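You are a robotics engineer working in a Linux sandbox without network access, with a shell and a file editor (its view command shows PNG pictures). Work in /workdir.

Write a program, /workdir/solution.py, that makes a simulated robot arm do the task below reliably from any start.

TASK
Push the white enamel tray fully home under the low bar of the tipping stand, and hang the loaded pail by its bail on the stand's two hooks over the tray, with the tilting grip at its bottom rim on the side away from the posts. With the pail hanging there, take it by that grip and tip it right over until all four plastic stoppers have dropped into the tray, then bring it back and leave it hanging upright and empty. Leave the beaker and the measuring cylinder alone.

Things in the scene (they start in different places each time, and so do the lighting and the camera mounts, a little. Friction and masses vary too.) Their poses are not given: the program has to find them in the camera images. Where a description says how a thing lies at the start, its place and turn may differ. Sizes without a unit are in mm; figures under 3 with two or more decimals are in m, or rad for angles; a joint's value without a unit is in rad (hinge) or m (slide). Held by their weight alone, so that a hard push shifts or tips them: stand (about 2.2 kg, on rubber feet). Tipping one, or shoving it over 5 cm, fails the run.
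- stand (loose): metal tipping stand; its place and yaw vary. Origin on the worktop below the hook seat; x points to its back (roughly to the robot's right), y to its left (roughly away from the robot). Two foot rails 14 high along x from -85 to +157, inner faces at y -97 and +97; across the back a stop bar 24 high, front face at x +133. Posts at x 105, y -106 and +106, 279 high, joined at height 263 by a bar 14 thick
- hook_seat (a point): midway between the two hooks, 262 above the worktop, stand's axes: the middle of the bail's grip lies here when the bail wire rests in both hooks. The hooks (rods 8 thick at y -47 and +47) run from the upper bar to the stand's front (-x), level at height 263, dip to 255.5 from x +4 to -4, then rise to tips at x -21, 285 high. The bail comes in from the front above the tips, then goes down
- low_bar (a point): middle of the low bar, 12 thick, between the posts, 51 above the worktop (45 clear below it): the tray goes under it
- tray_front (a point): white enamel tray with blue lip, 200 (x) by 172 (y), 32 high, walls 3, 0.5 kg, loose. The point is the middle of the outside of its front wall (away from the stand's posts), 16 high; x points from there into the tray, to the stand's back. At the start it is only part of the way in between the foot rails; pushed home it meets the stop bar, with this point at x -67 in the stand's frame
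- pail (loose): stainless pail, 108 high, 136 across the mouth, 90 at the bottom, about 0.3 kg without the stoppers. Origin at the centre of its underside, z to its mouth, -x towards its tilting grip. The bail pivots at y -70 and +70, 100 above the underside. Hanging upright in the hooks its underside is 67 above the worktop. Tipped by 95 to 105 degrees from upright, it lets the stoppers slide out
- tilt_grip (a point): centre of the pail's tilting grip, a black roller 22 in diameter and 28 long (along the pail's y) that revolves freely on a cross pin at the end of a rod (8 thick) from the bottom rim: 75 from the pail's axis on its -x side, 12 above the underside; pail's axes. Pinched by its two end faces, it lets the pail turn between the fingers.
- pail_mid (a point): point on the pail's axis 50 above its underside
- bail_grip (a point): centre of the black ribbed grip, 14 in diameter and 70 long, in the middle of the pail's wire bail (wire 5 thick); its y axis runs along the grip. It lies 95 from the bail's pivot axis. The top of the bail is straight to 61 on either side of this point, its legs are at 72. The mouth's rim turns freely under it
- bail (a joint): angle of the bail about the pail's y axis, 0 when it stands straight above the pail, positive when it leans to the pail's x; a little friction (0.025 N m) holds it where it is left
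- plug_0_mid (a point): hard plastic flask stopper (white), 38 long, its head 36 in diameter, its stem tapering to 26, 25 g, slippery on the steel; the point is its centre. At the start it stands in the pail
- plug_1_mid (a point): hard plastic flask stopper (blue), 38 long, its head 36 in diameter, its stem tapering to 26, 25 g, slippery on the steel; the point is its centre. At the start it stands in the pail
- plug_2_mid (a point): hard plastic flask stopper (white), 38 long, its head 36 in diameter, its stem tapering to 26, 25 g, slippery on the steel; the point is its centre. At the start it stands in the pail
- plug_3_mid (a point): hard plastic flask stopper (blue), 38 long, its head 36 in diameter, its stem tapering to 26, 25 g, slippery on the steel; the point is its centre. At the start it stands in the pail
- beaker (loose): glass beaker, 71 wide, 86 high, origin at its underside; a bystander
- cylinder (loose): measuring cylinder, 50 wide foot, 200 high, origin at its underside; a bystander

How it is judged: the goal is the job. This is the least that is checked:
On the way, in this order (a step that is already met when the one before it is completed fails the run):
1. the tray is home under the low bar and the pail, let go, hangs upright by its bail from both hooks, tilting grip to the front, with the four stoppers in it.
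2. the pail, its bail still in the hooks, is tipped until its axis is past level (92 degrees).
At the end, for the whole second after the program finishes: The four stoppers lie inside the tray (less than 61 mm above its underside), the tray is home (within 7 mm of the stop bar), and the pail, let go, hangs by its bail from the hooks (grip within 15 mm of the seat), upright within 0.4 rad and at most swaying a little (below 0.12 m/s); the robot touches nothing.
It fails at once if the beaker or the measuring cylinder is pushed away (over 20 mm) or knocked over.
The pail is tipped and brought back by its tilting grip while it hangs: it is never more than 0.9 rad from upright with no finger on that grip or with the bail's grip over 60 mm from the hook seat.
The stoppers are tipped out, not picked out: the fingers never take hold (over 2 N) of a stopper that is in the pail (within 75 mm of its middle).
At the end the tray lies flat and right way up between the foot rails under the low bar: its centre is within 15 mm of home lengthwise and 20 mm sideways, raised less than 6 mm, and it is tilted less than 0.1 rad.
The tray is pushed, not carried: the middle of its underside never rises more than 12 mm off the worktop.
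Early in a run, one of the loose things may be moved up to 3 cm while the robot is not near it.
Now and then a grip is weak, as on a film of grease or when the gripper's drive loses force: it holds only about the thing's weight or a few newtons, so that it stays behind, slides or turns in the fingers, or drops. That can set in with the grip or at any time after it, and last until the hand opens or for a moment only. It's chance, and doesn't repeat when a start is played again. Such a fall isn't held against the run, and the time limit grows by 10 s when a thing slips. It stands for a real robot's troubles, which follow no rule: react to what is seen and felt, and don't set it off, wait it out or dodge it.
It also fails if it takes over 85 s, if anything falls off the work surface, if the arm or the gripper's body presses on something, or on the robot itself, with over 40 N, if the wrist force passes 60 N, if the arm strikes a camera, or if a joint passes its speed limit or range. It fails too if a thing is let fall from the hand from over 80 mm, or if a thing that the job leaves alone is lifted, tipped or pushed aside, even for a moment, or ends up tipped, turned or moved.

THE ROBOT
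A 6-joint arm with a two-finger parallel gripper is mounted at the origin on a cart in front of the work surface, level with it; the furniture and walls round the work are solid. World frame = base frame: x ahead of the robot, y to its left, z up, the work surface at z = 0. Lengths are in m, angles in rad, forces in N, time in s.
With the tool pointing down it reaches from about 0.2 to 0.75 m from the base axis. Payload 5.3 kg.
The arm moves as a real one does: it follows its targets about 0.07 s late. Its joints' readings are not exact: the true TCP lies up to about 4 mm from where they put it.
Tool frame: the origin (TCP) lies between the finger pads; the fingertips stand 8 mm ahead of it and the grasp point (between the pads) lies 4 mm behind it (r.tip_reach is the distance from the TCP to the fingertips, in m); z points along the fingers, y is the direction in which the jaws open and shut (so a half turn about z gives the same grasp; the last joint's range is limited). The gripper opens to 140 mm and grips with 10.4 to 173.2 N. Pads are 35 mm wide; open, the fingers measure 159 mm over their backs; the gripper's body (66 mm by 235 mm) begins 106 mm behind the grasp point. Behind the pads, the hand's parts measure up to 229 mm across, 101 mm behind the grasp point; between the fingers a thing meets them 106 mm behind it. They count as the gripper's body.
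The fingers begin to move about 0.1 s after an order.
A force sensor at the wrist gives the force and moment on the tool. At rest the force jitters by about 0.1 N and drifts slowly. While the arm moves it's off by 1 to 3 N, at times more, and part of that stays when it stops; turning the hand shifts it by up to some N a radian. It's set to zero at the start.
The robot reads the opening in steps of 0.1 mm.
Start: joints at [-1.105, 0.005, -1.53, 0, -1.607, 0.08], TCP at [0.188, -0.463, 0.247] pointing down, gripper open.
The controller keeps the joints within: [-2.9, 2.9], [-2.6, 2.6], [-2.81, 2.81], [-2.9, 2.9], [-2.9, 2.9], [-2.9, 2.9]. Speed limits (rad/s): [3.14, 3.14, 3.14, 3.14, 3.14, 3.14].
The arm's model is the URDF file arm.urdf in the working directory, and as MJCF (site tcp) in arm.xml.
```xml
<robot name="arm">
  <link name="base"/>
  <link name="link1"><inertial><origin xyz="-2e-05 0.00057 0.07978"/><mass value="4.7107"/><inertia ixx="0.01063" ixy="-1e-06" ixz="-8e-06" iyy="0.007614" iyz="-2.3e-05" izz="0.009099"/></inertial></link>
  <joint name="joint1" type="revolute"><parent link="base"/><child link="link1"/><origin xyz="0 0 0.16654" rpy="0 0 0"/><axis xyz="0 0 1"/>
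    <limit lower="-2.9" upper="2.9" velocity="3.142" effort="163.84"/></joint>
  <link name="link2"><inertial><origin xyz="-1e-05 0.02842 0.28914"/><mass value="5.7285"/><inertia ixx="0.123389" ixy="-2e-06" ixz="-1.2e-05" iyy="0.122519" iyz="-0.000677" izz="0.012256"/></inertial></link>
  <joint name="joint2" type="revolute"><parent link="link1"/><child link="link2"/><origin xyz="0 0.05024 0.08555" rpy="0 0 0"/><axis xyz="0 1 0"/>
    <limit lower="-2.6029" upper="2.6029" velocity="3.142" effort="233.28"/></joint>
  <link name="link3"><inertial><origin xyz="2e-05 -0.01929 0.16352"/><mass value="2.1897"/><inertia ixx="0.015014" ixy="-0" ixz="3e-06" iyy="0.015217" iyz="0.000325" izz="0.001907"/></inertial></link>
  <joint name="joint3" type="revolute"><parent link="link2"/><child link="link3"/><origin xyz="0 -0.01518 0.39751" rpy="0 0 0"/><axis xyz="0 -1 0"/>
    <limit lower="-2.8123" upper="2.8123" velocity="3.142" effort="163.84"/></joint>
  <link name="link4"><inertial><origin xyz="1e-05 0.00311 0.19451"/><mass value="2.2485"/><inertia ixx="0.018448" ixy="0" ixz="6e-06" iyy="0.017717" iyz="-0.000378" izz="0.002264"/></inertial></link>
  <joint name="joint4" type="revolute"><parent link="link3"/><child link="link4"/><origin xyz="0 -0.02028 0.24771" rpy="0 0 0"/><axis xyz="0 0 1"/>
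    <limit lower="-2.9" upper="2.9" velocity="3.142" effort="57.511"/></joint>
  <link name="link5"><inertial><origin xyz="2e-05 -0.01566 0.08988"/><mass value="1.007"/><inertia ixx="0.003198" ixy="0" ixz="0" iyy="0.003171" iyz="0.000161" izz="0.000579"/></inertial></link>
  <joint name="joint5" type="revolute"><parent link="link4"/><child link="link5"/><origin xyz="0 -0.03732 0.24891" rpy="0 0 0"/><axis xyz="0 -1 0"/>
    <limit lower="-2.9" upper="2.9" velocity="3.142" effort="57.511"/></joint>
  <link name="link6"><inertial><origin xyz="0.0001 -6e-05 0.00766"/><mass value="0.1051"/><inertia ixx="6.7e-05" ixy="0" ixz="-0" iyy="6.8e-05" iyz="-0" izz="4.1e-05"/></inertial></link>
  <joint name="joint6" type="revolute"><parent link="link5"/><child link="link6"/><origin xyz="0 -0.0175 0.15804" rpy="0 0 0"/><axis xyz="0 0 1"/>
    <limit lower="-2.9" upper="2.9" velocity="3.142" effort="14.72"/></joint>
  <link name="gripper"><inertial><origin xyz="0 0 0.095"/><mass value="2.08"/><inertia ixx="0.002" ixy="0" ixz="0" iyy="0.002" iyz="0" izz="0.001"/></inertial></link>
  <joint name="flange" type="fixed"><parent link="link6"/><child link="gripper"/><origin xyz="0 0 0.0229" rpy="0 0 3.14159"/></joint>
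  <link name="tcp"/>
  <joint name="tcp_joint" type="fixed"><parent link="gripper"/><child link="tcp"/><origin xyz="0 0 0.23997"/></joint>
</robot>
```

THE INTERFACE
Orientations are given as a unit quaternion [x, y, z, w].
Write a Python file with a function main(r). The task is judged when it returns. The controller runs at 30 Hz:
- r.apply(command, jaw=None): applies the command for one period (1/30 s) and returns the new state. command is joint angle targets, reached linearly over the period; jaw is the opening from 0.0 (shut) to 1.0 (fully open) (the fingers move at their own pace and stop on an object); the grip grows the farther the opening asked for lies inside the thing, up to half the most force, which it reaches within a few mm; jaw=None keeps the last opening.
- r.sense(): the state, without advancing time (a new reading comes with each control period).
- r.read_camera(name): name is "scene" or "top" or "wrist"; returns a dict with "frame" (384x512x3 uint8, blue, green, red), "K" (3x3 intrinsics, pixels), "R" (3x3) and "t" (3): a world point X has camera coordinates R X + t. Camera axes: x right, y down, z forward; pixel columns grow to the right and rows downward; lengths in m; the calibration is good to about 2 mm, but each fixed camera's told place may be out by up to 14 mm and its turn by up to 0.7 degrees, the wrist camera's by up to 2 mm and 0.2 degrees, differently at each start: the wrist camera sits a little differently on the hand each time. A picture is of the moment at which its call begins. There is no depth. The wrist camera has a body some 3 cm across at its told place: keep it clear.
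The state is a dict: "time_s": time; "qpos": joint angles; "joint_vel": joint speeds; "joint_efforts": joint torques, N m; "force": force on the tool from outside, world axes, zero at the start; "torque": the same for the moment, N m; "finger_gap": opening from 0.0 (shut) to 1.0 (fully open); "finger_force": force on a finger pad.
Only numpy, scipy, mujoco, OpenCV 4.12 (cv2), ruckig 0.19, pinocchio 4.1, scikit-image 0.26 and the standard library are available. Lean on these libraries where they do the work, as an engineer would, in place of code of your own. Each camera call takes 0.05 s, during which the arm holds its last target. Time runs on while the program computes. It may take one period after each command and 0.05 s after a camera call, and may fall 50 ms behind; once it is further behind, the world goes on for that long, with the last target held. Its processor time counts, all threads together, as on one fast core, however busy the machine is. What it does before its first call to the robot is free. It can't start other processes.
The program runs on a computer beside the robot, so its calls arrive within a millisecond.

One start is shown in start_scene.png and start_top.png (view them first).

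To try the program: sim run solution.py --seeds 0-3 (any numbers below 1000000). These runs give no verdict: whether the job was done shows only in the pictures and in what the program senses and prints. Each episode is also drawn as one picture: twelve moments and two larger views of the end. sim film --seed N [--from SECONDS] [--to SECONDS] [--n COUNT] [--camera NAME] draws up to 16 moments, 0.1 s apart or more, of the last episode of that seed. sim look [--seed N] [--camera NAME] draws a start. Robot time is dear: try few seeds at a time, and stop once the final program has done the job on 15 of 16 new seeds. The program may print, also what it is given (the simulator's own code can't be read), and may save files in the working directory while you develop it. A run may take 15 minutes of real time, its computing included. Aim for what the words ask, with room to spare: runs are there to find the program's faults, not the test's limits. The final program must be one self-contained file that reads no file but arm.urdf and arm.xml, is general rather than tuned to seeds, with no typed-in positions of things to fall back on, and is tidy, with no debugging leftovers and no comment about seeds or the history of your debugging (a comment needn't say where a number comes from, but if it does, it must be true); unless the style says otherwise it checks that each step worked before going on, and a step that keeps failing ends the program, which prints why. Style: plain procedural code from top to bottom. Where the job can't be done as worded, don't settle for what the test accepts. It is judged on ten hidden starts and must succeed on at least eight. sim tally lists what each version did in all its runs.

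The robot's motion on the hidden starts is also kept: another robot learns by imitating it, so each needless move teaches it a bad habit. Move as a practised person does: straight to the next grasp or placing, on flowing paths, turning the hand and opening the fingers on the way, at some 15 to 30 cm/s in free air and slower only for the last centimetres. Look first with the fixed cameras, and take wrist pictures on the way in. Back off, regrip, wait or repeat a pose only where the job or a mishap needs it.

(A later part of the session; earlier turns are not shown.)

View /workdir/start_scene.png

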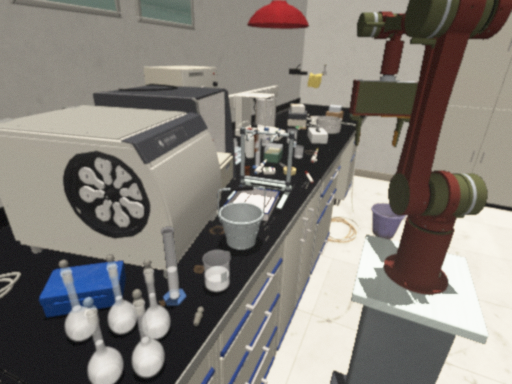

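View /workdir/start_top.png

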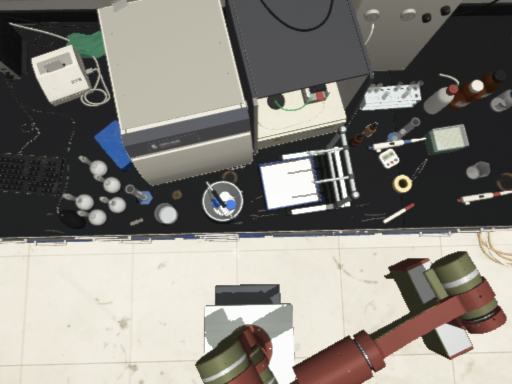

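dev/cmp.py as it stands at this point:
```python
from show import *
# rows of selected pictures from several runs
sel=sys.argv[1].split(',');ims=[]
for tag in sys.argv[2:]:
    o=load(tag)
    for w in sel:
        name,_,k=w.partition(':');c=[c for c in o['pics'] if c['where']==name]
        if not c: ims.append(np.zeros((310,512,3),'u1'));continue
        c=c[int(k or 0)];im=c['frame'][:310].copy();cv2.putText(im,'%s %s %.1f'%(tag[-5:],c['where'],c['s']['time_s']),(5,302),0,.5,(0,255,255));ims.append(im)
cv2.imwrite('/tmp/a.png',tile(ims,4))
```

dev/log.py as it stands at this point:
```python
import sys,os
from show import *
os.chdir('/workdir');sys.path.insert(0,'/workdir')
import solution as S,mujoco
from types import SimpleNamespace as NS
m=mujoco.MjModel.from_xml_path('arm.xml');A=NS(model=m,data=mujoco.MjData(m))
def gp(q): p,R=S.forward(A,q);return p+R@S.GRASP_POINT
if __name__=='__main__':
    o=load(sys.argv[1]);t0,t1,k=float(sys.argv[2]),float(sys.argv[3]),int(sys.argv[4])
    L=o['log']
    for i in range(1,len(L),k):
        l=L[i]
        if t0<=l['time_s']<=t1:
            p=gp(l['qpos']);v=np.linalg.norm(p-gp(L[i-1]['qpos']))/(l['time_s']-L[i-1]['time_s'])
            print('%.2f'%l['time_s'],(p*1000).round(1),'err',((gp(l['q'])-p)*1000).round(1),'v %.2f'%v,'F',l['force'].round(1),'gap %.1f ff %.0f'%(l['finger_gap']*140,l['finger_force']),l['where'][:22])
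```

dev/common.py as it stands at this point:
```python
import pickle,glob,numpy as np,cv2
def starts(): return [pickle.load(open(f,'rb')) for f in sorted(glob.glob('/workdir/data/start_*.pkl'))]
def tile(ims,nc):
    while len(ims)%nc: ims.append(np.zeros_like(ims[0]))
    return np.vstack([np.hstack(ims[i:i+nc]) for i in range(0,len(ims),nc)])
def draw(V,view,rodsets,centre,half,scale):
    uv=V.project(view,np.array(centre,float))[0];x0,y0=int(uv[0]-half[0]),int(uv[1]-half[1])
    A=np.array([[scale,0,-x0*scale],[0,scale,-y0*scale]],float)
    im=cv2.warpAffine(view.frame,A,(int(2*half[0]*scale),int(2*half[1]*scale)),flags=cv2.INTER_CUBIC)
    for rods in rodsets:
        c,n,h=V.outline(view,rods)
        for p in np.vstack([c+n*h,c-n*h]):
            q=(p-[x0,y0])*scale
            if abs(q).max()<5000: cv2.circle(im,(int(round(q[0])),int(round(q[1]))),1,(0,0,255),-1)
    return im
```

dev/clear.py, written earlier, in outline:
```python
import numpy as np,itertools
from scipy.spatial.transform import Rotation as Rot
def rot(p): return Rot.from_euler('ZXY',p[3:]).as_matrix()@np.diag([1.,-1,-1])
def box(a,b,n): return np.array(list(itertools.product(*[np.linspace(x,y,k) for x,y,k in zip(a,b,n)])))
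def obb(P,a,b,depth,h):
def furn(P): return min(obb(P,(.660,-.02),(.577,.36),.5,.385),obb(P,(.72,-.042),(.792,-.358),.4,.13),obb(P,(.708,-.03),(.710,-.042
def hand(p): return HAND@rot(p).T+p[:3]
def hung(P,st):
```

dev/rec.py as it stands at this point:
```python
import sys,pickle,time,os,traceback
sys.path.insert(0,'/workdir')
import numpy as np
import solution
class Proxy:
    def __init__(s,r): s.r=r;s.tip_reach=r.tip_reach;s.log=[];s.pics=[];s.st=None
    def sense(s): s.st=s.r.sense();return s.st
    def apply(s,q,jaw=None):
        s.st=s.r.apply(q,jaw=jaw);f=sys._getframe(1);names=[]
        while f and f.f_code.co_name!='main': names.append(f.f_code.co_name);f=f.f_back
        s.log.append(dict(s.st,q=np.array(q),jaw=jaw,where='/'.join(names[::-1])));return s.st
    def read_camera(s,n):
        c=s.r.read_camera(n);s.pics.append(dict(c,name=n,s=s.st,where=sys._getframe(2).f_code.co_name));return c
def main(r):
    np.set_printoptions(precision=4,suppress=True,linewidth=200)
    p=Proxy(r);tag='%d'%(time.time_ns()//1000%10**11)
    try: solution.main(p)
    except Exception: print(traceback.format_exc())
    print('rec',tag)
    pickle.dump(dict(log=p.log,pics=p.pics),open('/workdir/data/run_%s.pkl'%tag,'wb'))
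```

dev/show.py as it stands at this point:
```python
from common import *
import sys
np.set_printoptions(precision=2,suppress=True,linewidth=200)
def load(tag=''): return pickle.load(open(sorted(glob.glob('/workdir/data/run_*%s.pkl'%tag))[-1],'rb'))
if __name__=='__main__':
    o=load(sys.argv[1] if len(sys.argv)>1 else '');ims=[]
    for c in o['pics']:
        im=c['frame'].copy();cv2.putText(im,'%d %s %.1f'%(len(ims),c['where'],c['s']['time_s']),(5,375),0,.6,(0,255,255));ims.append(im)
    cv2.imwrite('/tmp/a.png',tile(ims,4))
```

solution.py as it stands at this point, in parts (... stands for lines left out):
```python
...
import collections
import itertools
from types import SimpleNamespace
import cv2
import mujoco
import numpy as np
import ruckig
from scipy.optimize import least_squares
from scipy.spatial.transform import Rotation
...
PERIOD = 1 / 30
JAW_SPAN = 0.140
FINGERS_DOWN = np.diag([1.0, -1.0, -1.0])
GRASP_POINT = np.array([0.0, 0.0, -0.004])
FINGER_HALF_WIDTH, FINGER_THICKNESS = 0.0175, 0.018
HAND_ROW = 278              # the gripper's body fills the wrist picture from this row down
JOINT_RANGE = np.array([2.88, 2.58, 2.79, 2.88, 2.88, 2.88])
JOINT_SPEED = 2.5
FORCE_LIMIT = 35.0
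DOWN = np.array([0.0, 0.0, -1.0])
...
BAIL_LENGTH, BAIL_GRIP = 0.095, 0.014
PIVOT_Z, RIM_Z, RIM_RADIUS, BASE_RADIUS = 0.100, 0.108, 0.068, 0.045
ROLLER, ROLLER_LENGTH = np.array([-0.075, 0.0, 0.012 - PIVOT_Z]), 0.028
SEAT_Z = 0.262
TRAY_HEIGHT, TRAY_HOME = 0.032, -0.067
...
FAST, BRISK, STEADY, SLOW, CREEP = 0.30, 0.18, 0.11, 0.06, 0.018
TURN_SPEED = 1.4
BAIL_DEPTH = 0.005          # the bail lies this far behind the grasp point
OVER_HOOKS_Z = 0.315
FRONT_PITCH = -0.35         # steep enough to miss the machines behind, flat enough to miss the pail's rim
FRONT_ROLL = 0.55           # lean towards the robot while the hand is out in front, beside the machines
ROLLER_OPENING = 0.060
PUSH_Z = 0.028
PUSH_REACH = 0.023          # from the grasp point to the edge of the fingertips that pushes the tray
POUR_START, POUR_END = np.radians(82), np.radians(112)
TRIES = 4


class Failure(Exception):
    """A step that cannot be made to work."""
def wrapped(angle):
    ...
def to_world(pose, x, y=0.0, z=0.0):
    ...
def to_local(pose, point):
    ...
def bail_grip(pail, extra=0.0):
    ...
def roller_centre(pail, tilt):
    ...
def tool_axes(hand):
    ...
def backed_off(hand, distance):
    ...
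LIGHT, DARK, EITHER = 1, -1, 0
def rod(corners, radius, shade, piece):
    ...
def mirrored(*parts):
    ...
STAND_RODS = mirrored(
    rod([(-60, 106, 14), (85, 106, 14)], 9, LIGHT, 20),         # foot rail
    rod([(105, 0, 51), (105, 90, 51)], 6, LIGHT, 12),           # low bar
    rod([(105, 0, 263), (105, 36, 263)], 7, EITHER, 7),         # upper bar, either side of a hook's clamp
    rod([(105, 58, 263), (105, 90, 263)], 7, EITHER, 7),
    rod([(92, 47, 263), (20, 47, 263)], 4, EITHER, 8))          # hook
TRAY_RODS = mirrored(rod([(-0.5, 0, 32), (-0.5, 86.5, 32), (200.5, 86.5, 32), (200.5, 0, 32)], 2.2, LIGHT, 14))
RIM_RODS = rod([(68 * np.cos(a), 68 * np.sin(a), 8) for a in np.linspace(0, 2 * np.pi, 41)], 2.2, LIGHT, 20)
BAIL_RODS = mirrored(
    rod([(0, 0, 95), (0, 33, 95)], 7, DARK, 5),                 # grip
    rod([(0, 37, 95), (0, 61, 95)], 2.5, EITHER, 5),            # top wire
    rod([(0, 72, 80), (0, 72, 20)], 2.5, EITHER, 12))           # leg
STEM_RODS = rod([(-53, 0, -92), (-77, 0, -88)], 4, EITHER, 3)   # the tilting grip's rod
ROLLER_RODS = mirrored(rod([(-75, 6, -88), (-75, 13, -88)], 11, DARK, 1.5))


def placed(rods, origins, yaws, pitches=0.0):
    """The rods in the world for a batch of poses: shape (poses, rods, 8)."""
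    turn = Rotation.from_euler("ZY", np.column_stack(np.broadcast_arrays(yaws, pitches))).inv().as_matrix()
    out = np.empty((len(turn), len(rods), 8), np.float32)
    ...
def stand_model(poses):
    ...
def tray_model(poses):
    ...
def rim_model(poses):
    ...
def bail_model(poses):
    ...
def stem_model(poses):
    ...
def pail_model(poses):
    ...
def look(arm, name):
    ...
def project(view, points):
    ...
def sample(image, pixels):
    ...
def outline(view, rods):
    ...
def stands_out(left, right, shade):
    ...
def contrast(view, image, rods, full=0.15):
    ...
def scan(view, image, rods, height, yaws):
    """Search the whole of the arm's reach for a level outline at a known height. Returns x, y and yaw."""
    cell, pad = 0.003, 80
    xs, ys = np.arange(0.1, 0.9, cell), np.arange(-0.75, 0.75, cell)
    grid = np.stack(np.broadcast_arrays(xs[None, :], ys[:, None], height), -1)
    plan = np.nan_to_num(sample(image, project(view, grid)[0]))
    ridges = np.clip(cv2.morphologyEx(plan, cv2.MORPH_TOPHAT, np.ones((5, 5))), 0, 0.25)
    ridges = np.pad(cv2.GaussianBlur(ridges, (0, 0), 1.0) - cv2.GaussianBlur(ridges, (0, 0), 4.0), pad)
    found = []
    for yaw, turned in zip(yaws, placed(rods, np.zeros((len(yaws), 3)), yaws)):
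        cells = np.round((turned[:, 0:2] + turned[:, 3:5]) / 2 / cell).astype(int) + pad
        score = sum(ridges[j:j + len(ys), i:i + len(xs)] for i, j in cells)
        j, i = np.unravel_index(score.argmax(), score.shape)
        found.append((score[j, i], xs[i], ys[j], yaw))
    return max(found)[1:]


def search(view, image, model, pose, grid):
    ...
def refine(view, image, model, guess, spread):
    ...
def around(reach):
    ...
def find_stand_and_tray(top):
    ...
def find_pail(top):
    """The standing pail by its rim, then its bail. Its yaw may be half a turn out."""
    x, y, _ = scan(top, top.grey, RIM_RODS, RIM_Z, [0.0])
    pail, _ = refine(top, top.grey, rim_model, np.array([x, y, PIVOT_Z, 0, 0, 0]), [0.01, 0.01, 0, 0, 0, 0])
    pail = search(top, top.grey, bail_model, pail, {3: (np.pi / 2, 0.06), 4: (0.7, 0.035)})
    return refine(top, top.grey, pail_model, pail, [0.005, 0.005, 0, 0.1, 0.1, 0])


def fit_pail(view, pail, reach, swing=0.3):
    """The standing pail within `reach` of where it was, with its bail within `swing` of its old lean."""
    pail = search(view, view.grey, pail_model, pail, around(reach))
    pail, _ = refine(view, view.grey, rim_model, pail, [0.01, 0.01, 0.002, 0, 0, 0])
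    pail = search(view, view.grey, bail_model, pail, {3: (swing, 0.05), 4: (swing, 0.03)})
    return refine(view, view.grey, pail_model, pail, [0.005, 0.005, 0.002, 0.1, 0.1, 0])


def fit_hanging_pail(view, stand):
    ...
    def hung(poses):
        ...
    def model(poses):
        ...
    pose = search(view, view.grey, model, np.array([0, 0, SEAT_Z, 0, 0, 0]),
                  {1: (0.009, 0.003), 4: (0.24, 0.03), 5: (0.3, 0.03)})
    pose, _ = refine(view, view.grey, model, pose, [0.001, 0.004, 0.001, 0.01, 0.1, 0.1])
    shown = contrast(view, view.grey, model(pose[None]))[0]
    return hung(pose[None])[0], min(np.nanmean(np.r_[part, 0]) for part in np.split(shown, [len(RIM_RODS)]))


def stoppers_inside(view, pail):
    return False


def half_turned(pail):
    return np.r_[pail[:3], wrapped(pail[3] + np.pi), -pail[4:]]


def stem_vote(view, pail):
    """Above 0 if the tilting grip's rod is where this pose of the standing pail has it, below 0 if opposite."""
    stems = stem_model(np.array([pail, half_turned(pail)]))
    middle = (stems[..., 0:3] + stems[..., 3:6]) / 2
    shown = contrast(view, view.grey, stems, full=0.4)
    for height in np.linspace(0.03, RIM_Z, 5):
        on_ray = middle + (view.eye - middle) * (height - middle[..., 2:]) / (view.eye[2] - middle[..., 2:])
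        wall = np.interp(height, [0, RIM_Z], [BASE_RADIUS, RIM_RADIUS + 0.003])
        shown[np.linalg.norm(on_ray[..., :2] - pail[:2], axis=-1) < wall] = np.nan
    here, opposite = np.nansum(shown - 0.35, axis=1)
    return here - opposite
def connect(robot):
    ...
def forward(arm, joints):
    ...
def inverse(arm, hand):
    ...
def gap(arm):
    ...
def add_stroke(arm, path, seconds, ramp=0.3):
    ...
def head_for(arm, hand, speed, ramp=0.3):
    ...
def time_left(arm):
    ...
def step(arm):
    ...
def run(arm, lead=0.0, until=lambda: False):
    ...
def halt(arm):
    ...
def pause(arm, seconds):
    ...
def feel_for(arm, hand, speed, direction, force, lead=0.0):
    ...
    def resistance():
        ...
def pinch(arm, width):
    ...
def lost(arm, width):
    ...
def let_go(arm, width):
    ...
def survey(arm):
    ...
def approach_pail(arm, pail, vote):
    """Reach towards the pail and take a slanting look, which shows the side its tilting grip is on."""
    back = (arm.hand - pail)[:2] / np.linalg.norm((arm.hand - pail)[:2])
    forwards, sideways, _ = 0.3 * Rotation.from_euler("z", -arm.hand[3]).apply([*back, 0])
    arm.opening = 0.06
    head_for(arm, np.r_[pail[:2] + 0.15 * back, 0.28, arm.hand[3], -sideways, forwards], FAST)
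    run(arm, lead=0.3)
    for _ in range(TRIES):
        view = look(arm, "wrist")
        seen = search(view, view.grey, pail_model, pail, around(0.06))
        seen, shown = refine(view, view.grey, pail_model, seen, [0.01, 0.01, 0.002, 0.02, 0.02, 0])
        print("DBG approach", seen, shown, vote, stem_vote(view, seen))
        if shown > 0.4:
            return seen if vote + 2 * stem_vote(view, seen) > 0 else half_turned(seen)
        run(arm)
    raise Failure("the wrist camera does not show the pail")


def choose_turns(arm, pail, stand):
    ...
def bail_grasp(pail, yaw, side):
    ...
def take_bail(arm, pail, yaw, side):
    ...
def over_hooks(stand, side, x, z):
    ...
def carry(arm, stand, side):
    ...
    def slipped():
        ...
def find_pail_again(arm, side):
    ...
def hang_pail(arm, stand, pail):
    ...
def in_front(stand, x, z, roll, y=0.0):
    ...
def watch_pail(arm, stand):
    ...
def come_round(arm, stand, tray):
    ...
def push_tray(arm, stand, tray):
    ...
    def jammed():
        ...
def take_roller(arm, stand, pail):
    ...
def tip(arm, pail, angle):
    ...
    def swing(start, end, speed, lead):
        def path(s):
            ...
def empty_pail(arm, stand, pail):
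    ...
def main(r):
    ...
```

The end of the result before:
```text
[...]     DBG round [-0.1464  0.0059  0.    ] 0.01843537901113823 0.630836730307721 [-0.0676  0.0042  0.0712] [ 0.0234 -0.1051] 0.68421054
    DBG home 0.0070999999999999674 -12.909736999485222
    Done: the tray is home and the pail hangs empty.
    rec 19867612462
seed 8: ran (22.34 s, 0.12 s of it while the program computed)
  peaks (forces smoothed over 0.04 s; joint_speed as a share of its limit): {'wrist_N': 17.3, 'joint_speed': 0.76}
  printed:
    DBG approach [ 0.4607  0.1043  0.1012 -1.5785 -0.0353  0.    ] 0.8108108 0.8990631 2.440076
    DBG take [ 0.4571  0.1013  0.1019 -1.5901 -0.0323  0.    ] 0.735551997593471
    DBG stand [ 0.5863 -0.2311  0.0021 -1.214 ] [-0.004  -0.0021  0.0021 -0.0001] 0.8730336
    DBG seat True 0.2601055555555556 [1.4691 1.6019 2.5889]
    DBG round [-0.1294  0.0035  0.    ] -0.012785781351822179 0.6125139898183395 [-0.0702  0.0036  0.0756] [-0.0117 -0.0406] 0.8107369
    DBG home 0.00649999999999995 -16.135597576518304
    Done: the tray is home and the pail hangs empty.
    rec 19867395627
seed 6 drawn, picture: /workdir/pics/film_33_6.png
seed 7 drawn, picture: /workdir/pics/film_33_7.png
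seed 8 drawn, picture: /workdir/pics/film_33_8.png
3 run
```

```bash
cd /workdir/dev; python3 cmp.py approach_pail,come_round,tip,empty_pail:-1 19867116841 19867612462 19867395627; python3 log.py 19867395627 11.6 14.2 2; cat > trayfit.py <<'E'
from log import *
import cv2
class FakeR:
    tip_reach=.008
    def __init__(s,c): s.c=c
    def read_camera(s,n): return s.c
def view(c):
    A.robot=FakeR(c);A.state=c['s'];return S.look(A,c['name'])
def stand_of(o):
    top=view(o['pics'][0]);st,tr,_=S.find_stand_and_tray(top)
    v=view([c for c in o['pics'] if c['where']=='carry'][-1])
    return S.refine(v,v.grey,S.stand_model,S.search(v,v.grey,S.stand_model,st,S.around(.06)),[.01,.01,.003,.05])[0]
if __name__=='__main__':
  np.set_printoptions(precision=4)
  for tag in sys.argv[1:]:
    o=load(tag);st=stand_of(o);v=view([c for c in o['pics'] if c['where']=='tip'][-1])
    s2,a=S.refine(v,v.grey,S.stand_model,st,[.005,.005,.003,.02])
    t=np.r_[S.to_world(s2,-.067),s2[3]];t=S.search(v,v.blue,S.tray_model,t,{0:(.012,.003),1:(.012,.003),3:(.1,.02)})
    t,b=S.refine(v,v.blue,S.tray_model,t,[.005,.005,0,.03])
    print(tag,'stand shift',S.to_local(st,s2),round(s2[3]-st[3],3),round(a,2),'tray',S.to_local(s2,t),round(t[3]-s2[3],3),round(b,2))
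E
python3 trayfit.py 19686328765 19686337710 19686238570 19685929741 19867116841 19867612462 19867395627
```

View /tmp/a.png

```text
11.64 [532.3 -76.9  93.9] err [ -1.4   2.4 -23.2] v 0.30 F [ 0.1  0.2 -1.8] gap 0.4 ff 0 push_tray/run/step
11.71 [532.5 -76.4  74.9] err [ -1.5   2.4 -20.6] v 0.28 F [-0.7  0.2 -2.3] gap 0.4 ff 0 push_tray/run/step
11.78 [532.5 -75.6  58.6] err [ -1.4   2.1 -16.4] v 0.23 F [-0.2  0.2 -2.2] gap 0.4 ff 0 push_tray/run/step
11.84 [532.5 -74.6  46.5] err [ -1.5   1.5 -12. ] v 0.17 F [-0.4  0.8 -2.6] gap 0.4 ff 0 push_tray/run/step
11.91 [532.7 -73.8  39. ] err [-1.7  0.8 -8. ] v 0.10 F [-0.3  0.1 -2.9] gap 0.4 ff 0 push_tray/run/step
11.97 [533.  -73.2  35.3] err [-1.8 -0.2 -5.2] v 0.04 F [-0.1  1.  -1.6] gap 0.4 ff 0 push_tray/run/step
12.04 [532.4 -73.   32.9] err [-0.8 -1.8 -2.8] v 0.05 F [-0.8 -0.1 -1. ] gap 0.4 ff 0 push_tray/run/step
12.11 [532.4 -73.7  30.8] err [ 0.2 -4.  -0.7] v 0.03 F [-1.1  2.1 -1.5] gap 0.4 ff 0 push_tray/run/step
12.18 [533.  -76.7  30.1] err [ 1.  -5.5 -0. ] v 0.05 F [-1.8  1.7 -0.8] gap 0.4 ff 0 push_tray/run/step
12.24 [534.3 -81.3  29.9] err [ 1.6 -6.7  0.2] v 0.08 F [-1.7  0.5 -0.8] gap 0.4 ff 0 push_tray/run/step
12.31 [536.3 -87.3  30. ] err [ 1.7 -7.5  0.1] v 0.10 F [-0.8  1.4 -0. ] gap 0.4 ff 0 push_tray/run/step
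12.38 [538.8 -93.9  30.2] err [ 1.5 -7.9 -0.1] v 0.11 F [-3.8  8.3 -0.4] gap 0.4 ff 3 push_tray/run/step
12.44 [ 541.1 -100.7   30.2] err [ 1.3 -8.1 -0. ] v 0.11 F [-1.   2.9 -0.7] gap 0.4 ff 1 push_tray/run/step
12.51 [ 543.4 -107.8   30.1] err [ 1.3 -8.   0. ] v 0.11 F [-1.2  3.4 -1.3] gap 0.4 ff 1 push_tray/run/step
12.57 [ 545.8 -114.8   30.2] err [ 1.  -7.9 -0. ] v 0.11 F [-1.4  3.9 -0.4] gap 3.8 ff 2 push_tray/run/step
12.64 [ 548.2 -121.7   30.3] err [ 0.6 -7.3 -0.2] v 0.11 F [-1.4  3.4  0.2] gap 18.9 ff 2 push_tray/run/step
12.71 [ 550.3 -128.    30.3] err [ 0.1 -6.1 -0.2] v 0.10 F [-0.7  3.2 -0.2] gap 37.6 ff 2 push_tray/run/step
12.78 [ 552.  -132.9   30.2] err [-0.4 -4.6 -0.1] v 0.07 F [-0.3  3.6  0.4] gap 53.8 ff 2 push_tray/run/step
12.84 [ 553.  -136.1   30. ] err [-0.9 -3.3  0.1] v 0.04 F [-0.1  3.2  0.9] gap 58.4 ff 2 push_tray/run/step
12.91 [ 553.4 -138.    29.9] err [-1.  -2.1  0.2] v 0.02 F [-0.   4.5  0.7] gap 59.6 ff 2 push_tray/feel_for/run
12.97 [ 553.4 -139.1   30.1] err [-0.9 -1.5  0. ] v 0.01 F [-0.1  4.4  1. ] gap 59.9 ff 2 push_tray/feel_for/run
13.04 [ 553.3 -139.9   30.2] err [-0.5 -1.3 -0.1] v 0.01 F [-0.1  4.3 -0.1] gap 59.9 ff 2 push_tray/feel_for/run
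13.11 [ 553.3 -140.8   30.3] err [-0.2 -1.4 -0.2] v 0.01 F [-0.4  4.8  0.6] gap 60.0 ff 2 push_tray/feel_for/run
13.18 [ 553.5 -141.7   30.3] err [ 0.  -1.6 -0.2] v 0.02 F [-0.4  5.   0.9] gap 60.0 ff 2 push_tray/feel_for/run
13.24 [ 553.8 -143.    30.3] err [ 0.2 -1.4 -0.2] v 0.02 F [-0.2  4.4  0.6] gap 60.0 ff 2 push_tray/feel_for/run
13.31 [ 554.  -144.4   30.3] err [ 0.4 -1.2 -0.2] v 0.02 F [-0.4  5.2  1.4] gap 60.0 ff 2 push_tray/feel_for/run
13.38 [ 554.3 -145.7   30.3] err [ 0.6 -1.  -0.2] v 0.02 F [-0.9  5.   1.8] gap 60.0 ff 2 push_tray/feel_for/run
13.44 [ 554.5 -146.9   30.3] err [ 0.8 -0.9 -0.1] v 0.02 F [-0.8  5.4  2.5] gap 60.0 ff 2 push_tray/feel_for/run
13.51 [ 554.7 -148.1   30.3] err [ 1.  -0.8 -0.1] v 0.02 F [-0.5  5.3  2.6] gap 60.0 ff 2 push_tray/feel_for/run
13.57 [ 554.9 -149.2   30.3] err [ 1.2 -0.8 -0.1] v 0.02 F [-0.9  5.9  3.2] gap 60.0 ff 3 push_tray/feel_for/run
13.64 [ 555.1 -150.5   30.2] err [ 1.4 -0.7 -0.1] v 0.02 F [-0.8  6.4  3.3] gap 60.0 ff 3 push_tray/feel_for/run
13.71 [ 555.3 -151.5   30.3] err [ 1.6 -0.8 -0.1] v 0.02 F [-0.9  7.4  3.1] gap 60.0 ff 3 push_tray/feel_for/run
13.78 [ 555.6 -151.9   30.2] err [ 1.6 -0.9 -0.1] v 0.00 F [-5.7 15.   9.1] gap 60.0 ff 8 push_tray/feel_for/pau
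13.84 [ 555.6 -151.9   30.1] err [ 1.5 -0.9 -0. ] v 0.00 F [-6.8 14.5  9.4] gap 60.0 ff 7 empty_pail/run/step
13.91 [ 555.7 -151.9   30.2] err [ 1.4 -0.8  0.3] v 0.00 F [-5.9 13.8  7.2] gap 60.0 ff 7 empty_pail/run/step
13.97 [ 556.2 -151.9   30.4] err [ 0.6 -0.2  1.4] v 0.01 F [-2.4 10.8 -0.8] gap 60.0 ff 5 empty_pail/run/step
14.04 [ 556.5 -152.    31.1] err [-0.  1.  3.] v 0.02 F [ 0.1 12.8 -3.5] gap 60.0 ff 5 empty_pail/run/step
14.11 [ 556.  -151.9   33.3] err [-0.   2.2  3.7] v 0.04 F [ 0.5  8.7 -2.7] gap 60.0 ff 3 empty_pail/take_roller
14.18 [ 555.  -151.7   36.2] err [0.6 3.1 3.7] v 0.05 F [-0.6  1.6 -0.9] gap 60.0 ff 1 empty_pail/take_roller
19686328765 stand shift [0.0046 0.0021 0.0018] 0.004 0.79 tray [-0.0704 -0.0042  0.    ] 0.05 0.24
19686337710 stand shift [ 0.0019 -0.0005 -0.0003] 0.015 0.63 tray [-0.0737 -0.0088  0.    ] 0.031 0.49
19686238570 stand shift [0.0065 0.0007 0.    ] 0.005 0.79 tray [-0.0743 -0.0091  0.    ] 0.037 0.49
19685929741 stand shift [ 0.0048 -0.0007  0.001 ] 0.004 0.84 tray [-0.0741 -0.0095  0.    ] 0.052 0.5
19867116841 stand shift [0.0013 0.0021 0.0025] -0.003 0.83 tray [-0.0711 -0.0009  0.    ] 0.002 0.48
19867612462 stand shift [ 0.0032  0.0026 -0.0006] 0.002 0.88 tray [-0.0713  0.0013  0.    ] -0.003 0.5
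19867395627 stand shift [0.0017 0.003  0.0003] 0.0 0.78 tray [-0.071  -0.0053  0.    ] 0.001 0.41
```

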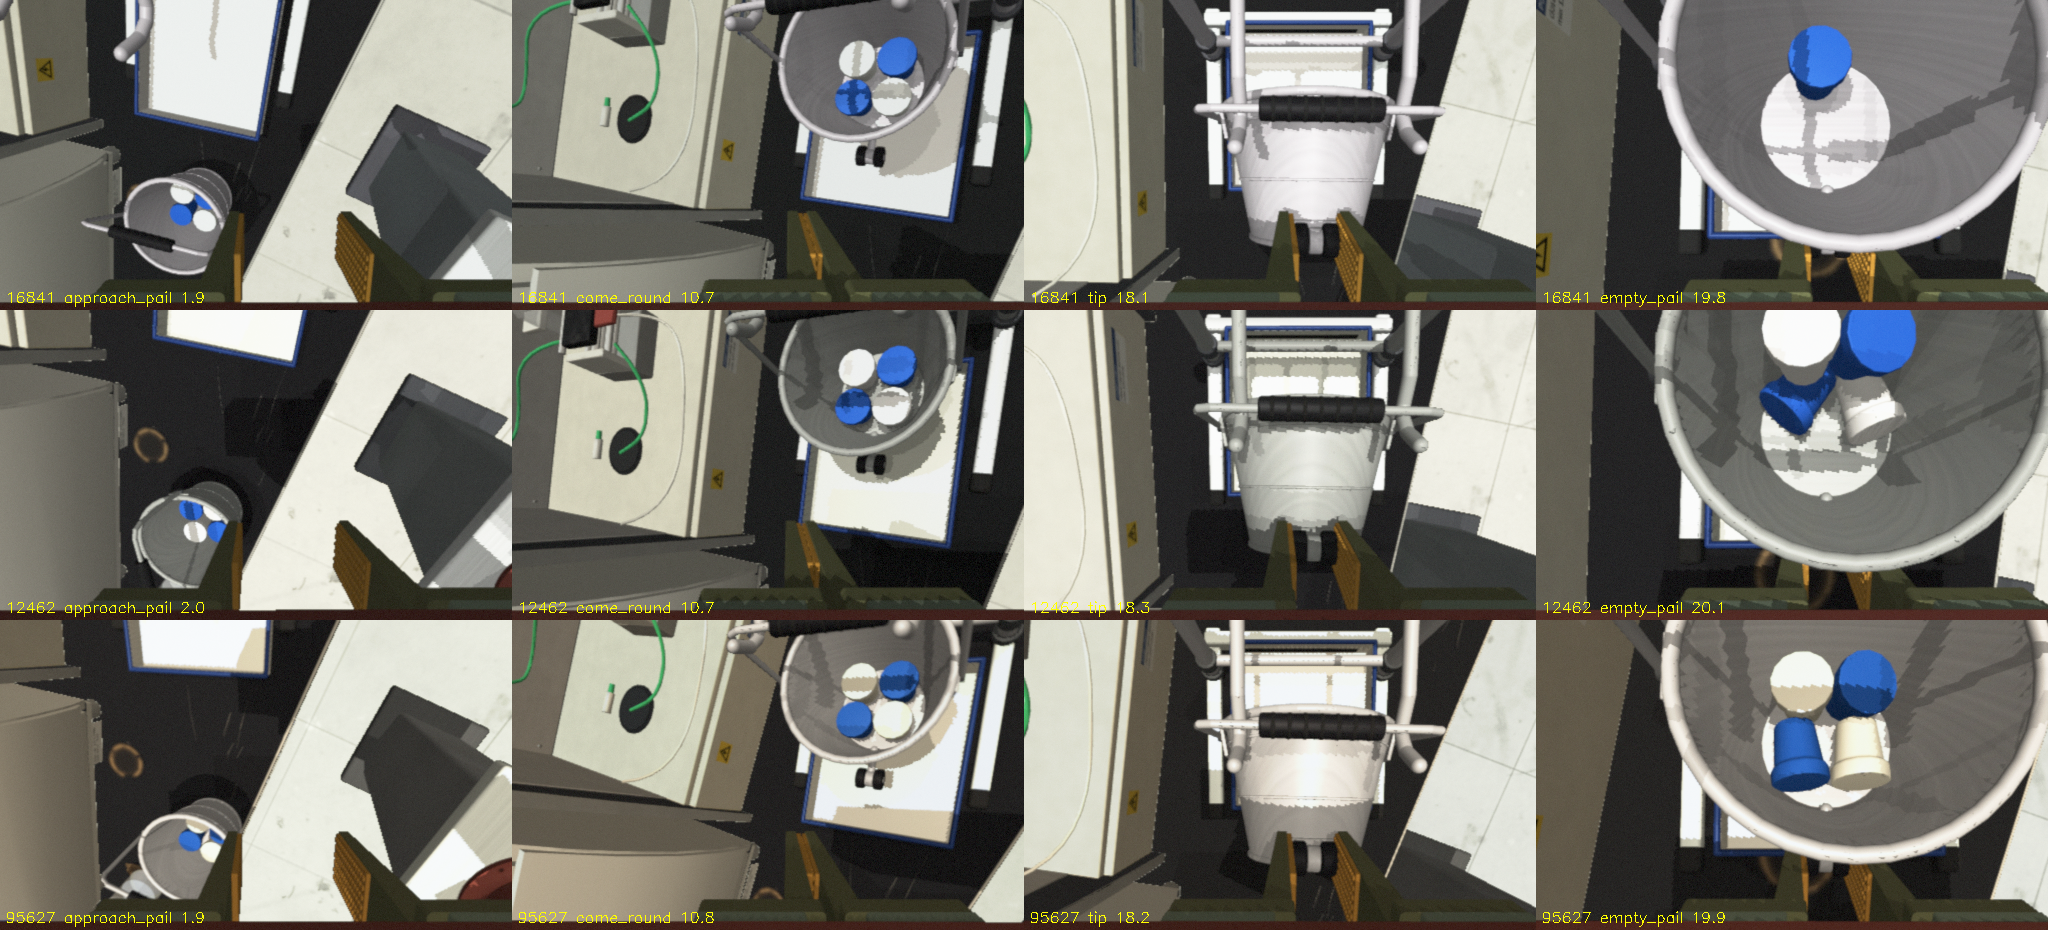

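```bash
cd /workdir; python3 - <<'E'
s=open('solution.py').read()
def rep(a,b,n=1):
    global s
    assert s.count(a)==n,(a,s.count(a));s=s.replace(a,b)
rep('''0.15 * back, 0.28, arm.hand[3], -sideways, forwards], FAST)''','''0.14 * back, 0.28, arm.hand[3], -sideways, forwards - 0.12], FAST)''')
rep('[0.01, 0.01, 0.002, 0.02, 0.02, 0]','[0.01, 0.01, 0.002, 0, 0, 0]')
rep('PUSH_REACH = 0.023','PUSH_REACH = 0.019')
rep('PUSH_Z = 0.028','PUSH_Z = 0.027')
rep('''def stoppers_inside(view, pail):
    return False
''','''def stoppers_inside(view, pail):
    """Whether a stopper shows in the hanging pail: anything blue, or a white head leaning on the far wall."""
    around_axis = np.linspace(0, 2 * np.pi, 48, endpoint=False)
    grid = np.array([(radius * np.cos(a), radius * np.sin(a), 0.04 - PIVOT_Z)
                     for radius in np.linspace(0.005, 0.045, 9) for a in around_axis])
    points = pail[:3] + Rotation.from_euler("ZY", pail[[3, 5]]).apply(grid)
    blueness = sample(view.blue, project(view, points[None])[0])
    blue = np.mean(blueness > np.nanpercentile(blueness, 10) + 0.4)
    turns = np.radians(np.arange(-70, 71, 5))
    heads = placed(HEAD_RODS, np.tile(pail[:3], (len(turns), 1)), pail[3] + turns)
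    white = np.nan_to_num(contrast(view, view.grey, heads, full=0.3)).mean(axis=1).max()
    print("DBG inside", blue, white)
    return blue > 0.02 or white > 0.6
''')
rep('''ROLLER_RODS =''','''HEAD_RODS = rod([(32, 0, -60), (48, 0, -60)], 21, LIGHT, 2)     # a stopper's head against the pail's wall
ROLLER_RODS =''')
open('solution.py','w').write(s)
E
cd dev; cat > inside.py <<'E'
from trayfit import *
for f in sorted(glob.glob('/workdir/data/run_*')):
    o=pickle.load(open(f,'rb'));cs=[c for c in o['pics'] if c['where']=='empty_pail'][1:]
    if not cs: continue
    st=stand_of(o);p,_=S.fit_hanging_pail(view([c for c in o['pics'] if c['where']=='come_round'][0]),st)
    c=cs[-1];print(f[-15:],end=' ');r=S.stoppers_inside(view(c),p)
    if r:
        fr=c['frame'].copy();m=fr[...,0].astype(int)-fr[...,2]>40;fr[m]=np.clip(fr[m][:,:1]*1.15,0,250);print('   recoloured',end=' ');S.stoppers_inside(view(dict(c,frame=fr)),p)
E
python3 inside.py
mkdir -p ../data/looks; cd ..; time (for s in $(seq 100 219); do f=$(sim look --seed $s --camera top | sed 's/picture: //'); mv $f data/looks/$s.png; done)
```

```text
19685929741.pkl DBG inside 0.0 0.40837172
19686238570.pkl DBG inside 0.0 0.5083545
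19686328765.pkl DBG inside 0.0 0.44580653
19686337710.pkl DBG inside 0.0 0.53821015
19867116841.pkl DBG inside 0.14583333333333334 0.25094295
   recoloured DBG inside 0.0 1.0
19867395627.pkl DBG inside 0.30092592592592593 1.0
   recoloured DBG inside 0.0023148148148148147 1.0
19867612462.pkl DBG inside 0.18518518518518517 0.980142
   recoloured DBG inside 0.0 0.62921536

real	7m28.388s
user	0m5.423s
sys	0m1.514s
```

```bash
cd /workdir/dev; ls ../data/looks | wc -l; cat > inside2.py <<'E'
from trayfit import *
cases=[]
for f in sorted(glob.glob('/workdir/data/run_*')):
    o=pickle.load(open(f,'rb'));cs=[c for c in o['pics'] if c['where']=='empty_pail'][1:]
    if not cs: continue
    st=stand_of(o);p,_=S.fit_hanging_pail(view([c for c in o['pics'] if c['where']=='come_round'][0]),st)
    c=cs[-1];fr=c['frame'].copy();m=fr[...,0].astype(int)-fr[...,2]>40;fr[m]=np.clip(fr[m][:,:1]*1.15,0,250)
    cases.append((view(dict(c,frame=fr)),p))
turns=np.radians(np.arange(-70,71,5))
for a,b,z,r in((32,48,-60,21),(38,50,-60,20),(38,50,-55,20),(36,50,-52,20),(36,50,-48,20),(40,52,-50,20)):
    H=S.rod([(a,0,z),(b,0,z)],r,1,2)
    print(a,b,z,r,np.array([np.nan_to_num(S.contrast(v,v.grey,S.placed(H,np.tile(p[:3],(len(turns),1)),p[3]+turns),full=.3)).mean(1).max() for v,p in cases]))
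E
python3 inside2.py
cat > looks.py <<'E'
from trayfit import *
from scipy.spatial.transform import Rotation as Rot
np.set_printoptions(precision=3)
o=pickle.load(open(sorted(glob.glob('/workdir/data/survey_*'))[0],'rb'));ref=o['top']
A.state=o['log'][0][1]
sift=cv2.SIFT_create();g=lambda f:cv2.resize(cv2.cvtColor(f,cv2.COLOR_BGR2GRAY),None,fx=2,fy=2)
mask=np.zeros((768,1024),'u1');mask[240:480]=255;mask[240:460,400:760]=0;mask[240:360,220:520]=0
k0,d0=sift.detectAndCompute(g(ref['frame']),mask)
C=-ref['R'].T@ref['t'];X=[]
for k in k0:
    d=ref['R'].T@np.linalg.solve(ref['K'],[k.pt[0]/2-.25,k.pt[1]/2-.25,1]);X.append(C+d*(0.02-C[2])/d[2]+[.011,-.015,0])
X=np.array(X);rows=[];ims=[]
for f in sorted(glob.glob('/workdir/data/looks/*.png')):
    fr=cv2.imread(f);k,d=sift.detectAndCompute(g(fr),None)
    m=[a for a,b in cv2.BFMatcher().knnMatch(d0,d,k=2) if a.distance<.75*b.distance]
    P=X[[a.queryIdx for a in m]];U=np.array([k[a.trainIdx].pt for a in m])/2-.25
    def cam(x): R=Rot.from_rotvec(x[:3]).as_matrix()@ref['R'];return R,-R@(C+x[3:])
    def res(x):
        R,t=cam(x);p=(P@R.T+t)@ref['K'].T;return np.r_[(p[:,:2]/p[:,2:]-U).ravel(),x[3:]/.03]
    x=S.least_squares(res,np.zeros(6),loss='soft_l1').x;x=S.least_squares(res,x,loss='cauchy',f_scale=.5).x
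    R,t=cam(x);v=view(dict(frame=fr,K=ref['K'],R=R,t=t,name='top',s=A.state))
    st,tr,a=S.find_stand_and_tray(v);p,b=S.find_pail(v)
    rows.append((int(f[-7:-4]),st,tr,p,a,b,S.stem_vote(v,p)))
pickle.dump(rows,open('/workdir/data/looks.pkl','wb'))
T=np.array([np.r_[st[[0,1,3]],S.to_local(st,tr)[:2],p[[0,1]],abs(p[4]),a,b] for _,st,tr,p,a,b,_ in rows])
print(np.percentile(T,[0,2,10,50,90,98,100],axis=0))
for r,t in zip(rows,T):
    if t[-1]<.62 or t[-2]<.7 or t[7]>.45: print(r[0],t)
E
python3 looks.py
```

```text
120
32 48 -60 21 [0.41 0.51 0.45 0.54 1.   1.   0.63]
38 50 -60 20 [0.15 0.2  0.1  0.22 1.   1.   0.85]
38 50 -55 20 [0.01 0.14 0.08 0.1  1.   1.   1.  ]
36 50 -52 20 [0.14 0.19 0.08 0.19 1.   1.   1.  ]
36 50 -48 20 [0.02 0.16 0.07 0.1  0.82 0.87 1.  ]
40 52 -50 20 [0.01 0.12 0.07 0.05 0.67 0.81 0.9 ]
[[ 0.551 -0.334 -1.449 -0.158 -0.008  0.451 -0.267  0.003  0.723  0.458]
 [ 0.554 -0.331 -1.447 -0.157 -0.007  0.453 -0.033  0.012  0.783  0.565]
 [ 0.561 -0.309 -1.426 -0.155 -0.006  0.459 -0.004  0.042  0.865  0.677]
 [ 0.577 -0.254 -1.342 -0.14  -0.001  0.499  0.087  0.193  0.929  0.812]
 [ 0.596 -0.198 -1.188 -0.129  0.005  0.531  0.137  0.372  0.956  0.865]
 [ 0.603 -0.177 -1.162 -0.126  0.008  0.552  0.157  0.401  0.976  0.899]
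 [ 0.612 -0.173 -1.148 -0.125  0.009  0.626  0.165  0.646  0.987  0.912]]
111 [ 0.592 -0.255 -1.261 -0.132 -0.007  0.626 -0.267  0.628  0.899  0.461]
151 [ 0.569 -0.329 -1.204 -0.156 -0.004  0.461  0.08   0.384  0.867  0.561]
154 [ 0.565 -0.191 -1.395 -0.129 -0.007  0.518  0.065  0.014  0.941  0.573]
184 [ 0.566 -0.253 -1.241 -0.131 -0.003  0.597 -0.267  0.646  0.872  0.458]
211 [ 0.577 -0.313 -1.267 -0.147  0.004  0.459  0.112  0.061  0.816  0.584]
```

```bash
cd /workdir/dev; sed -i 's/HEAD_RODS = rod(\[(32, 0, -60), (48, 0, -60)\], 21/HEAD_RODS = rod([(38, 0, -55), (50, 0, -55)], 20/' ../solution.py
python3 - <<'E'
from common import *
import sys;sys.path.insert(0,'.');import clear as C
rows=pickle.load(open('/workdir/data/looks.pkl','rb'))
def pose(st,x,z,r,p): return C.W(st,x,0,z,0,r,p)
out=[]
for n,st,tr,p,*_ in rows:
    out.append((round(1000*C.furn(C.hand(pose(st,-.069,.075,0,-.35)))),round(1000*C.furn(C.hand(pose(st,-.09,.027,0.08,-.35)))),round(1000*C.furn(C.hand(pose(st,-.18,.027,0.55,-.35)))),n,st[[0,1,3]].round(3).tolist()))
out.sort()
for o in out[:16]:print(o)
sel=[111,184,151,154,211]+[o[3] for o in out[:4]]
ims=[cv2.putText(cv2.resize(cv2.imread('/workdir/data/looks/%d.png'%n)[110:250,150:390],None,fx=2.7,fy=2.7,interpolation=cv2.INTER_CUBIC),str(n),(5,30),0,1,(0,0,255),2) for n in sel]
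cv2.imwrite('/tmp/a.png',tile(ims,3))
E
```

View /tmp/a.png

```text
(-23, -13, 38, 140, [0.592, -0.179, -1.387])
(-21, -20, 29, 157, [0.602, -0.186, -1.389])
(-18, -10, 44, 171, [0.59, -0.176, -1.365])
(-18, -9, 45, 115, [0.595, -0.187, -1.354])
(-12, -28, 14, 209, [0.603, -0.189, -1.447])
(-12, -2, 48, 106, [0.583, -0.198, -1.399])
(-9, 0, 50, 164, [0.579, -0.196, -1.403])
(-8, 0, 56, 172, [0.584, -0.191, -1.355])
(-5, 2, 67, 191, [0.591, -0.173, -1.27])
(-4, 4, 58, 120, [0.58, -0.193, -1.364])
(-4, 7, 54, 206, [0.571, -0.203, -1.427])
(-3, 5, 57, 141, [0.569, -0.173, -1.395])
(-1, 8, 66, 173, [0.593, -0.213, -1.296])
(1, -12, 31, 112, [0.589, -0.204, -1.448])
(5, 9, 57, 180, [0.581, -0.219, -1.386])
(5, 13, 65, 154, [0.565, -0.191, -1.395])
```

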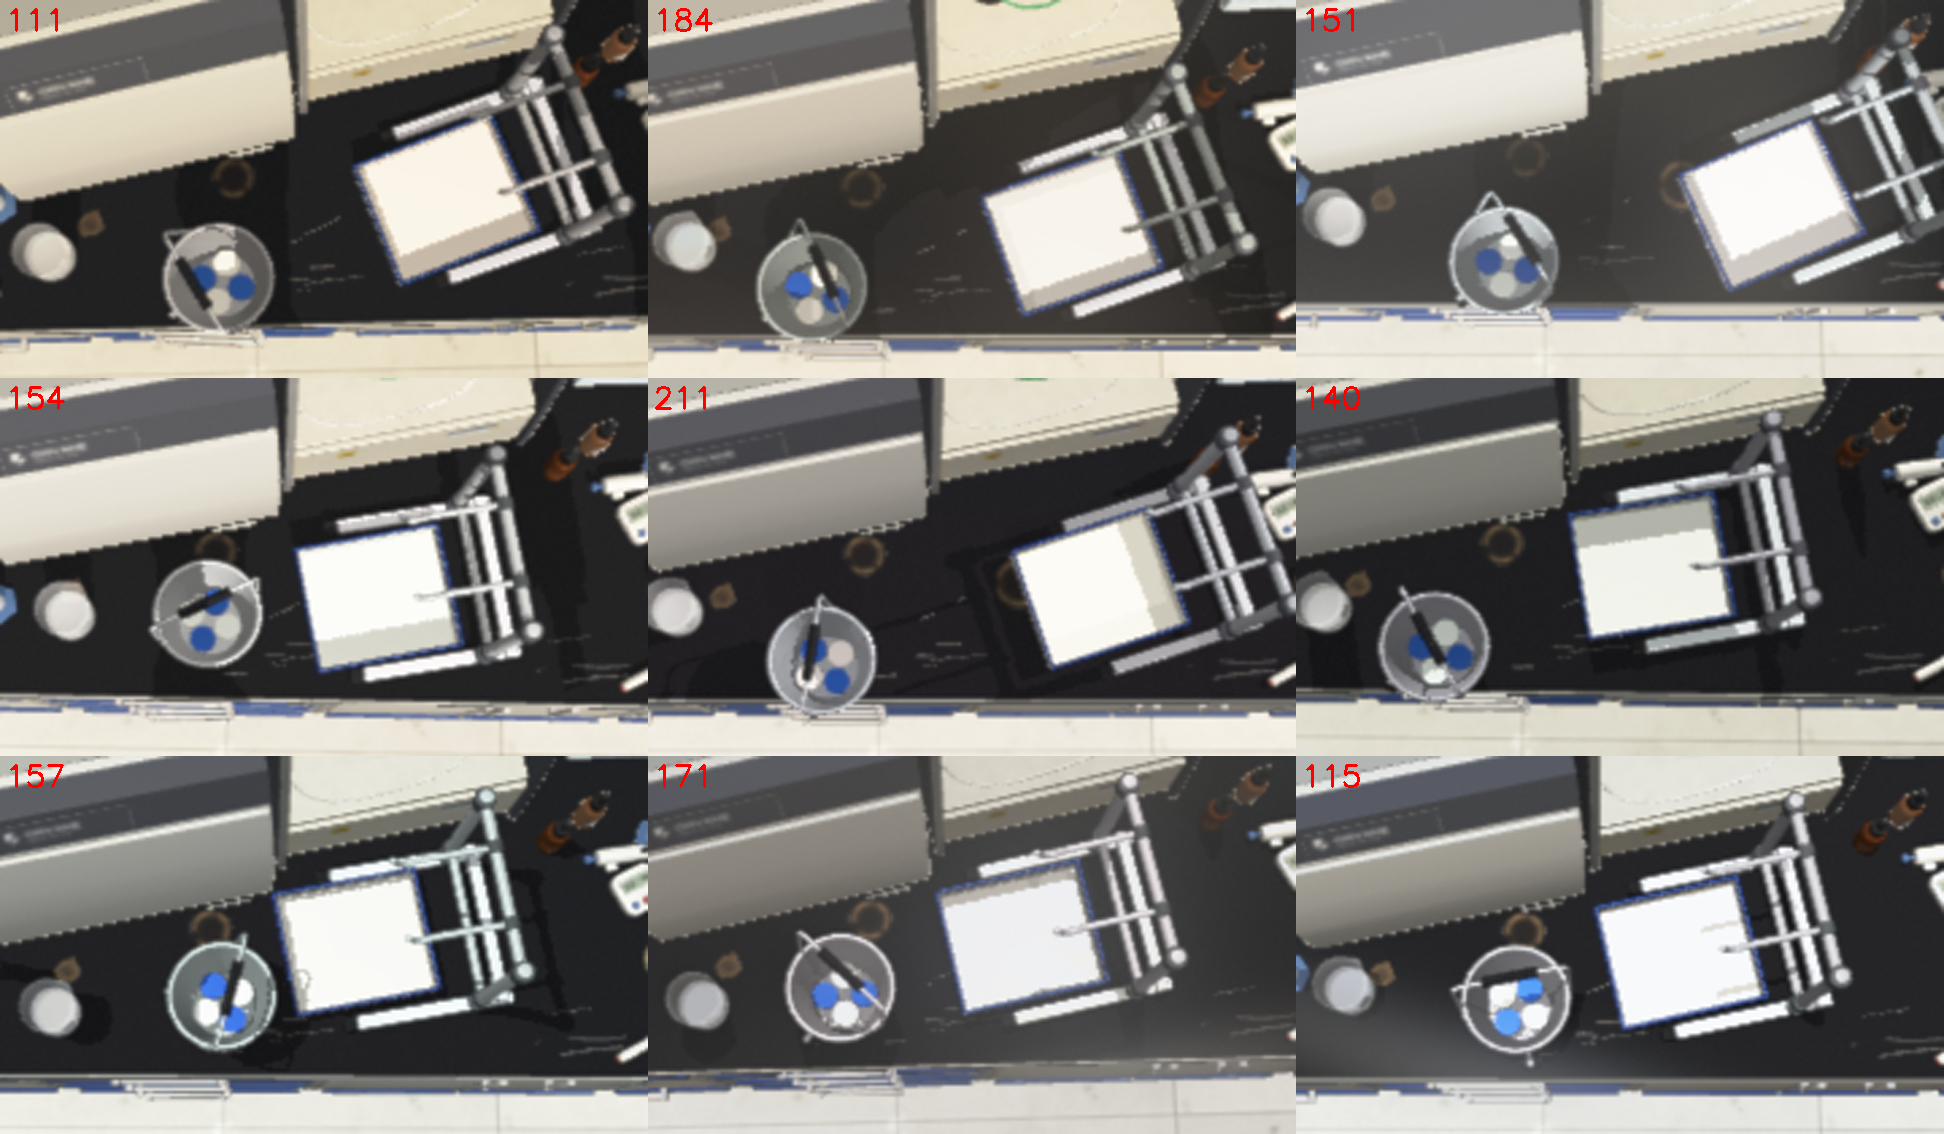

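```bash
cd /workdir; python3 - <<'E'
s=open('solution.py').read()
def rep(a,b,n=1):
    global s
    assert s.count(a)==n,(a,s.count(a));s=s.replace(a,b)
rep('''    """The standing pail by its rim, then its bail. Its yaw may be half a turn out."""
    x, y, _ = scan(top, top.grey, RIM_RODS, RIM_Z, [0.0])
''','''    """The standing pail by its rim round the blue stoppers, then its bail. Its yaw may be half a turn out."""
    blue_spots = cv2.morphologyEx((top.blue > 0.4).astype(np.uint8), cv2.MORPH_OPEN, np.ones((4, 4)))
    nearby = cv2.distanceTransform(1 - blue_spots, cv2.DIST_L2, 3) < 30
    x, y, _ = scan(top, np.where(nearby, top.grey, np.nan), RIM_RODS, RIM_Z, [0.0])
''')
rep('''    plan = np.nan_to_num(sample(image, project(view, grid)[0]))
    ridges = np.clip(cv2.morphologyEx(plan, cv2.MORPH_TOPHAT, np.ones((5, 5))), 0, 0.25)
''','''    plan = np.nan_to_num(sample(image, project(view, grid)[0]))
    ridges = np.clip(cv2.morphologyEx(plan, cv2.MORPH_TOPHAT, np.ones((5, 5))), 0, 0.2)
''')
open('solution.py','w').write(s)
E
cd dev; python3 looks.py; cd ..; sim run dev/rec.py --seeds 157
```

```text
[[ 0.551 -0.334 -1.449 -0.158 -0.008  0.451 -0.034  0.003  0.723  0.529]
 [ 0.554 -0.331 -1.447 -0.157 -0.007  0.453 -0.026  0.012  0.782  0.565]
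 [ 0.561 -0.309 -1.426 -0.155 -0.006  0.459  0.008  0.042  0.865  0.677]
 [ 0.577 -0.254 -1.342 -0.14  -0.001  0.499  0.088  0.193  0.929  0.812]
 [ 0.596 -0.198 -1.188 -0.129  0.005  0.528  0.137  0.36   0.956  0.865]
 [ 0.603 -0.177 -1.162 -0.126  0.008  0.546  0.157  0.386  0.976  0.899]
 [ 0.612 -0.173 -1.148 -0.125  0.009  0.555  0.165  0.403  0.987  0.912]]
111 [ 0.592 -0.255 -1.261 -0.132 -0.007  0.469  0.078  0.297  0.899  0.529]
151 [ 0.569 -0.329 -1.204 -0.156 -0.004  0.461  0.08   0.384  0.867  0.561]
154 [ 0.565 -0.191 -1.395 -0.129 -0.007  0.518  0.065  0.014  0.941  0.573]
184 [ 0.566 -0.253 -1.241 -0.131 -0.003  0.469  0.118  0.279  0.872  0.552]
211 [ 0.577 -0.313 -1.267 -0.147  0.004  0.459  0.112  0.061  0.816  0.584]
seed 157: ran (11.88 s, 0.09 s of it while the program computed)
  peaks (forces smoothed over 0.04 s; joint_speed as a share of its limit): {'wrist_N': 43.49, 'joint_speed': 0.77}
  printed:
    DBG approach [ 0.5138  0.045   0.1004  1.2821 -0.1346  0.    ] 0.6043467 -0.6734747 -2.3716078
    DBG take [ 0.5106  0.044   0.1018 -1.8176  0.1542 -0.    ] 0.716049415477808
    DBG stand [ 0.6006 -0.1868  0.001  -1.3948] [-0.0058  0.0024  0.001  -0.0006] 0.85294116
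    DBG seat True 0.2624999999999999 [-1.0519 -1.1571  1.1694]
    DBG round [-0.1434  0.0071  0.    ] 0.011398118028838944 0.6263073048693069 [-0.0672  0.0039  0.0764] [-0.0463 -0.0375] 0.64596367
    Stopped: the hand ran into something
    rec 20965521413
seed 157 drawn, picture: /workdir/pics/film_34_157.png
1 run
```

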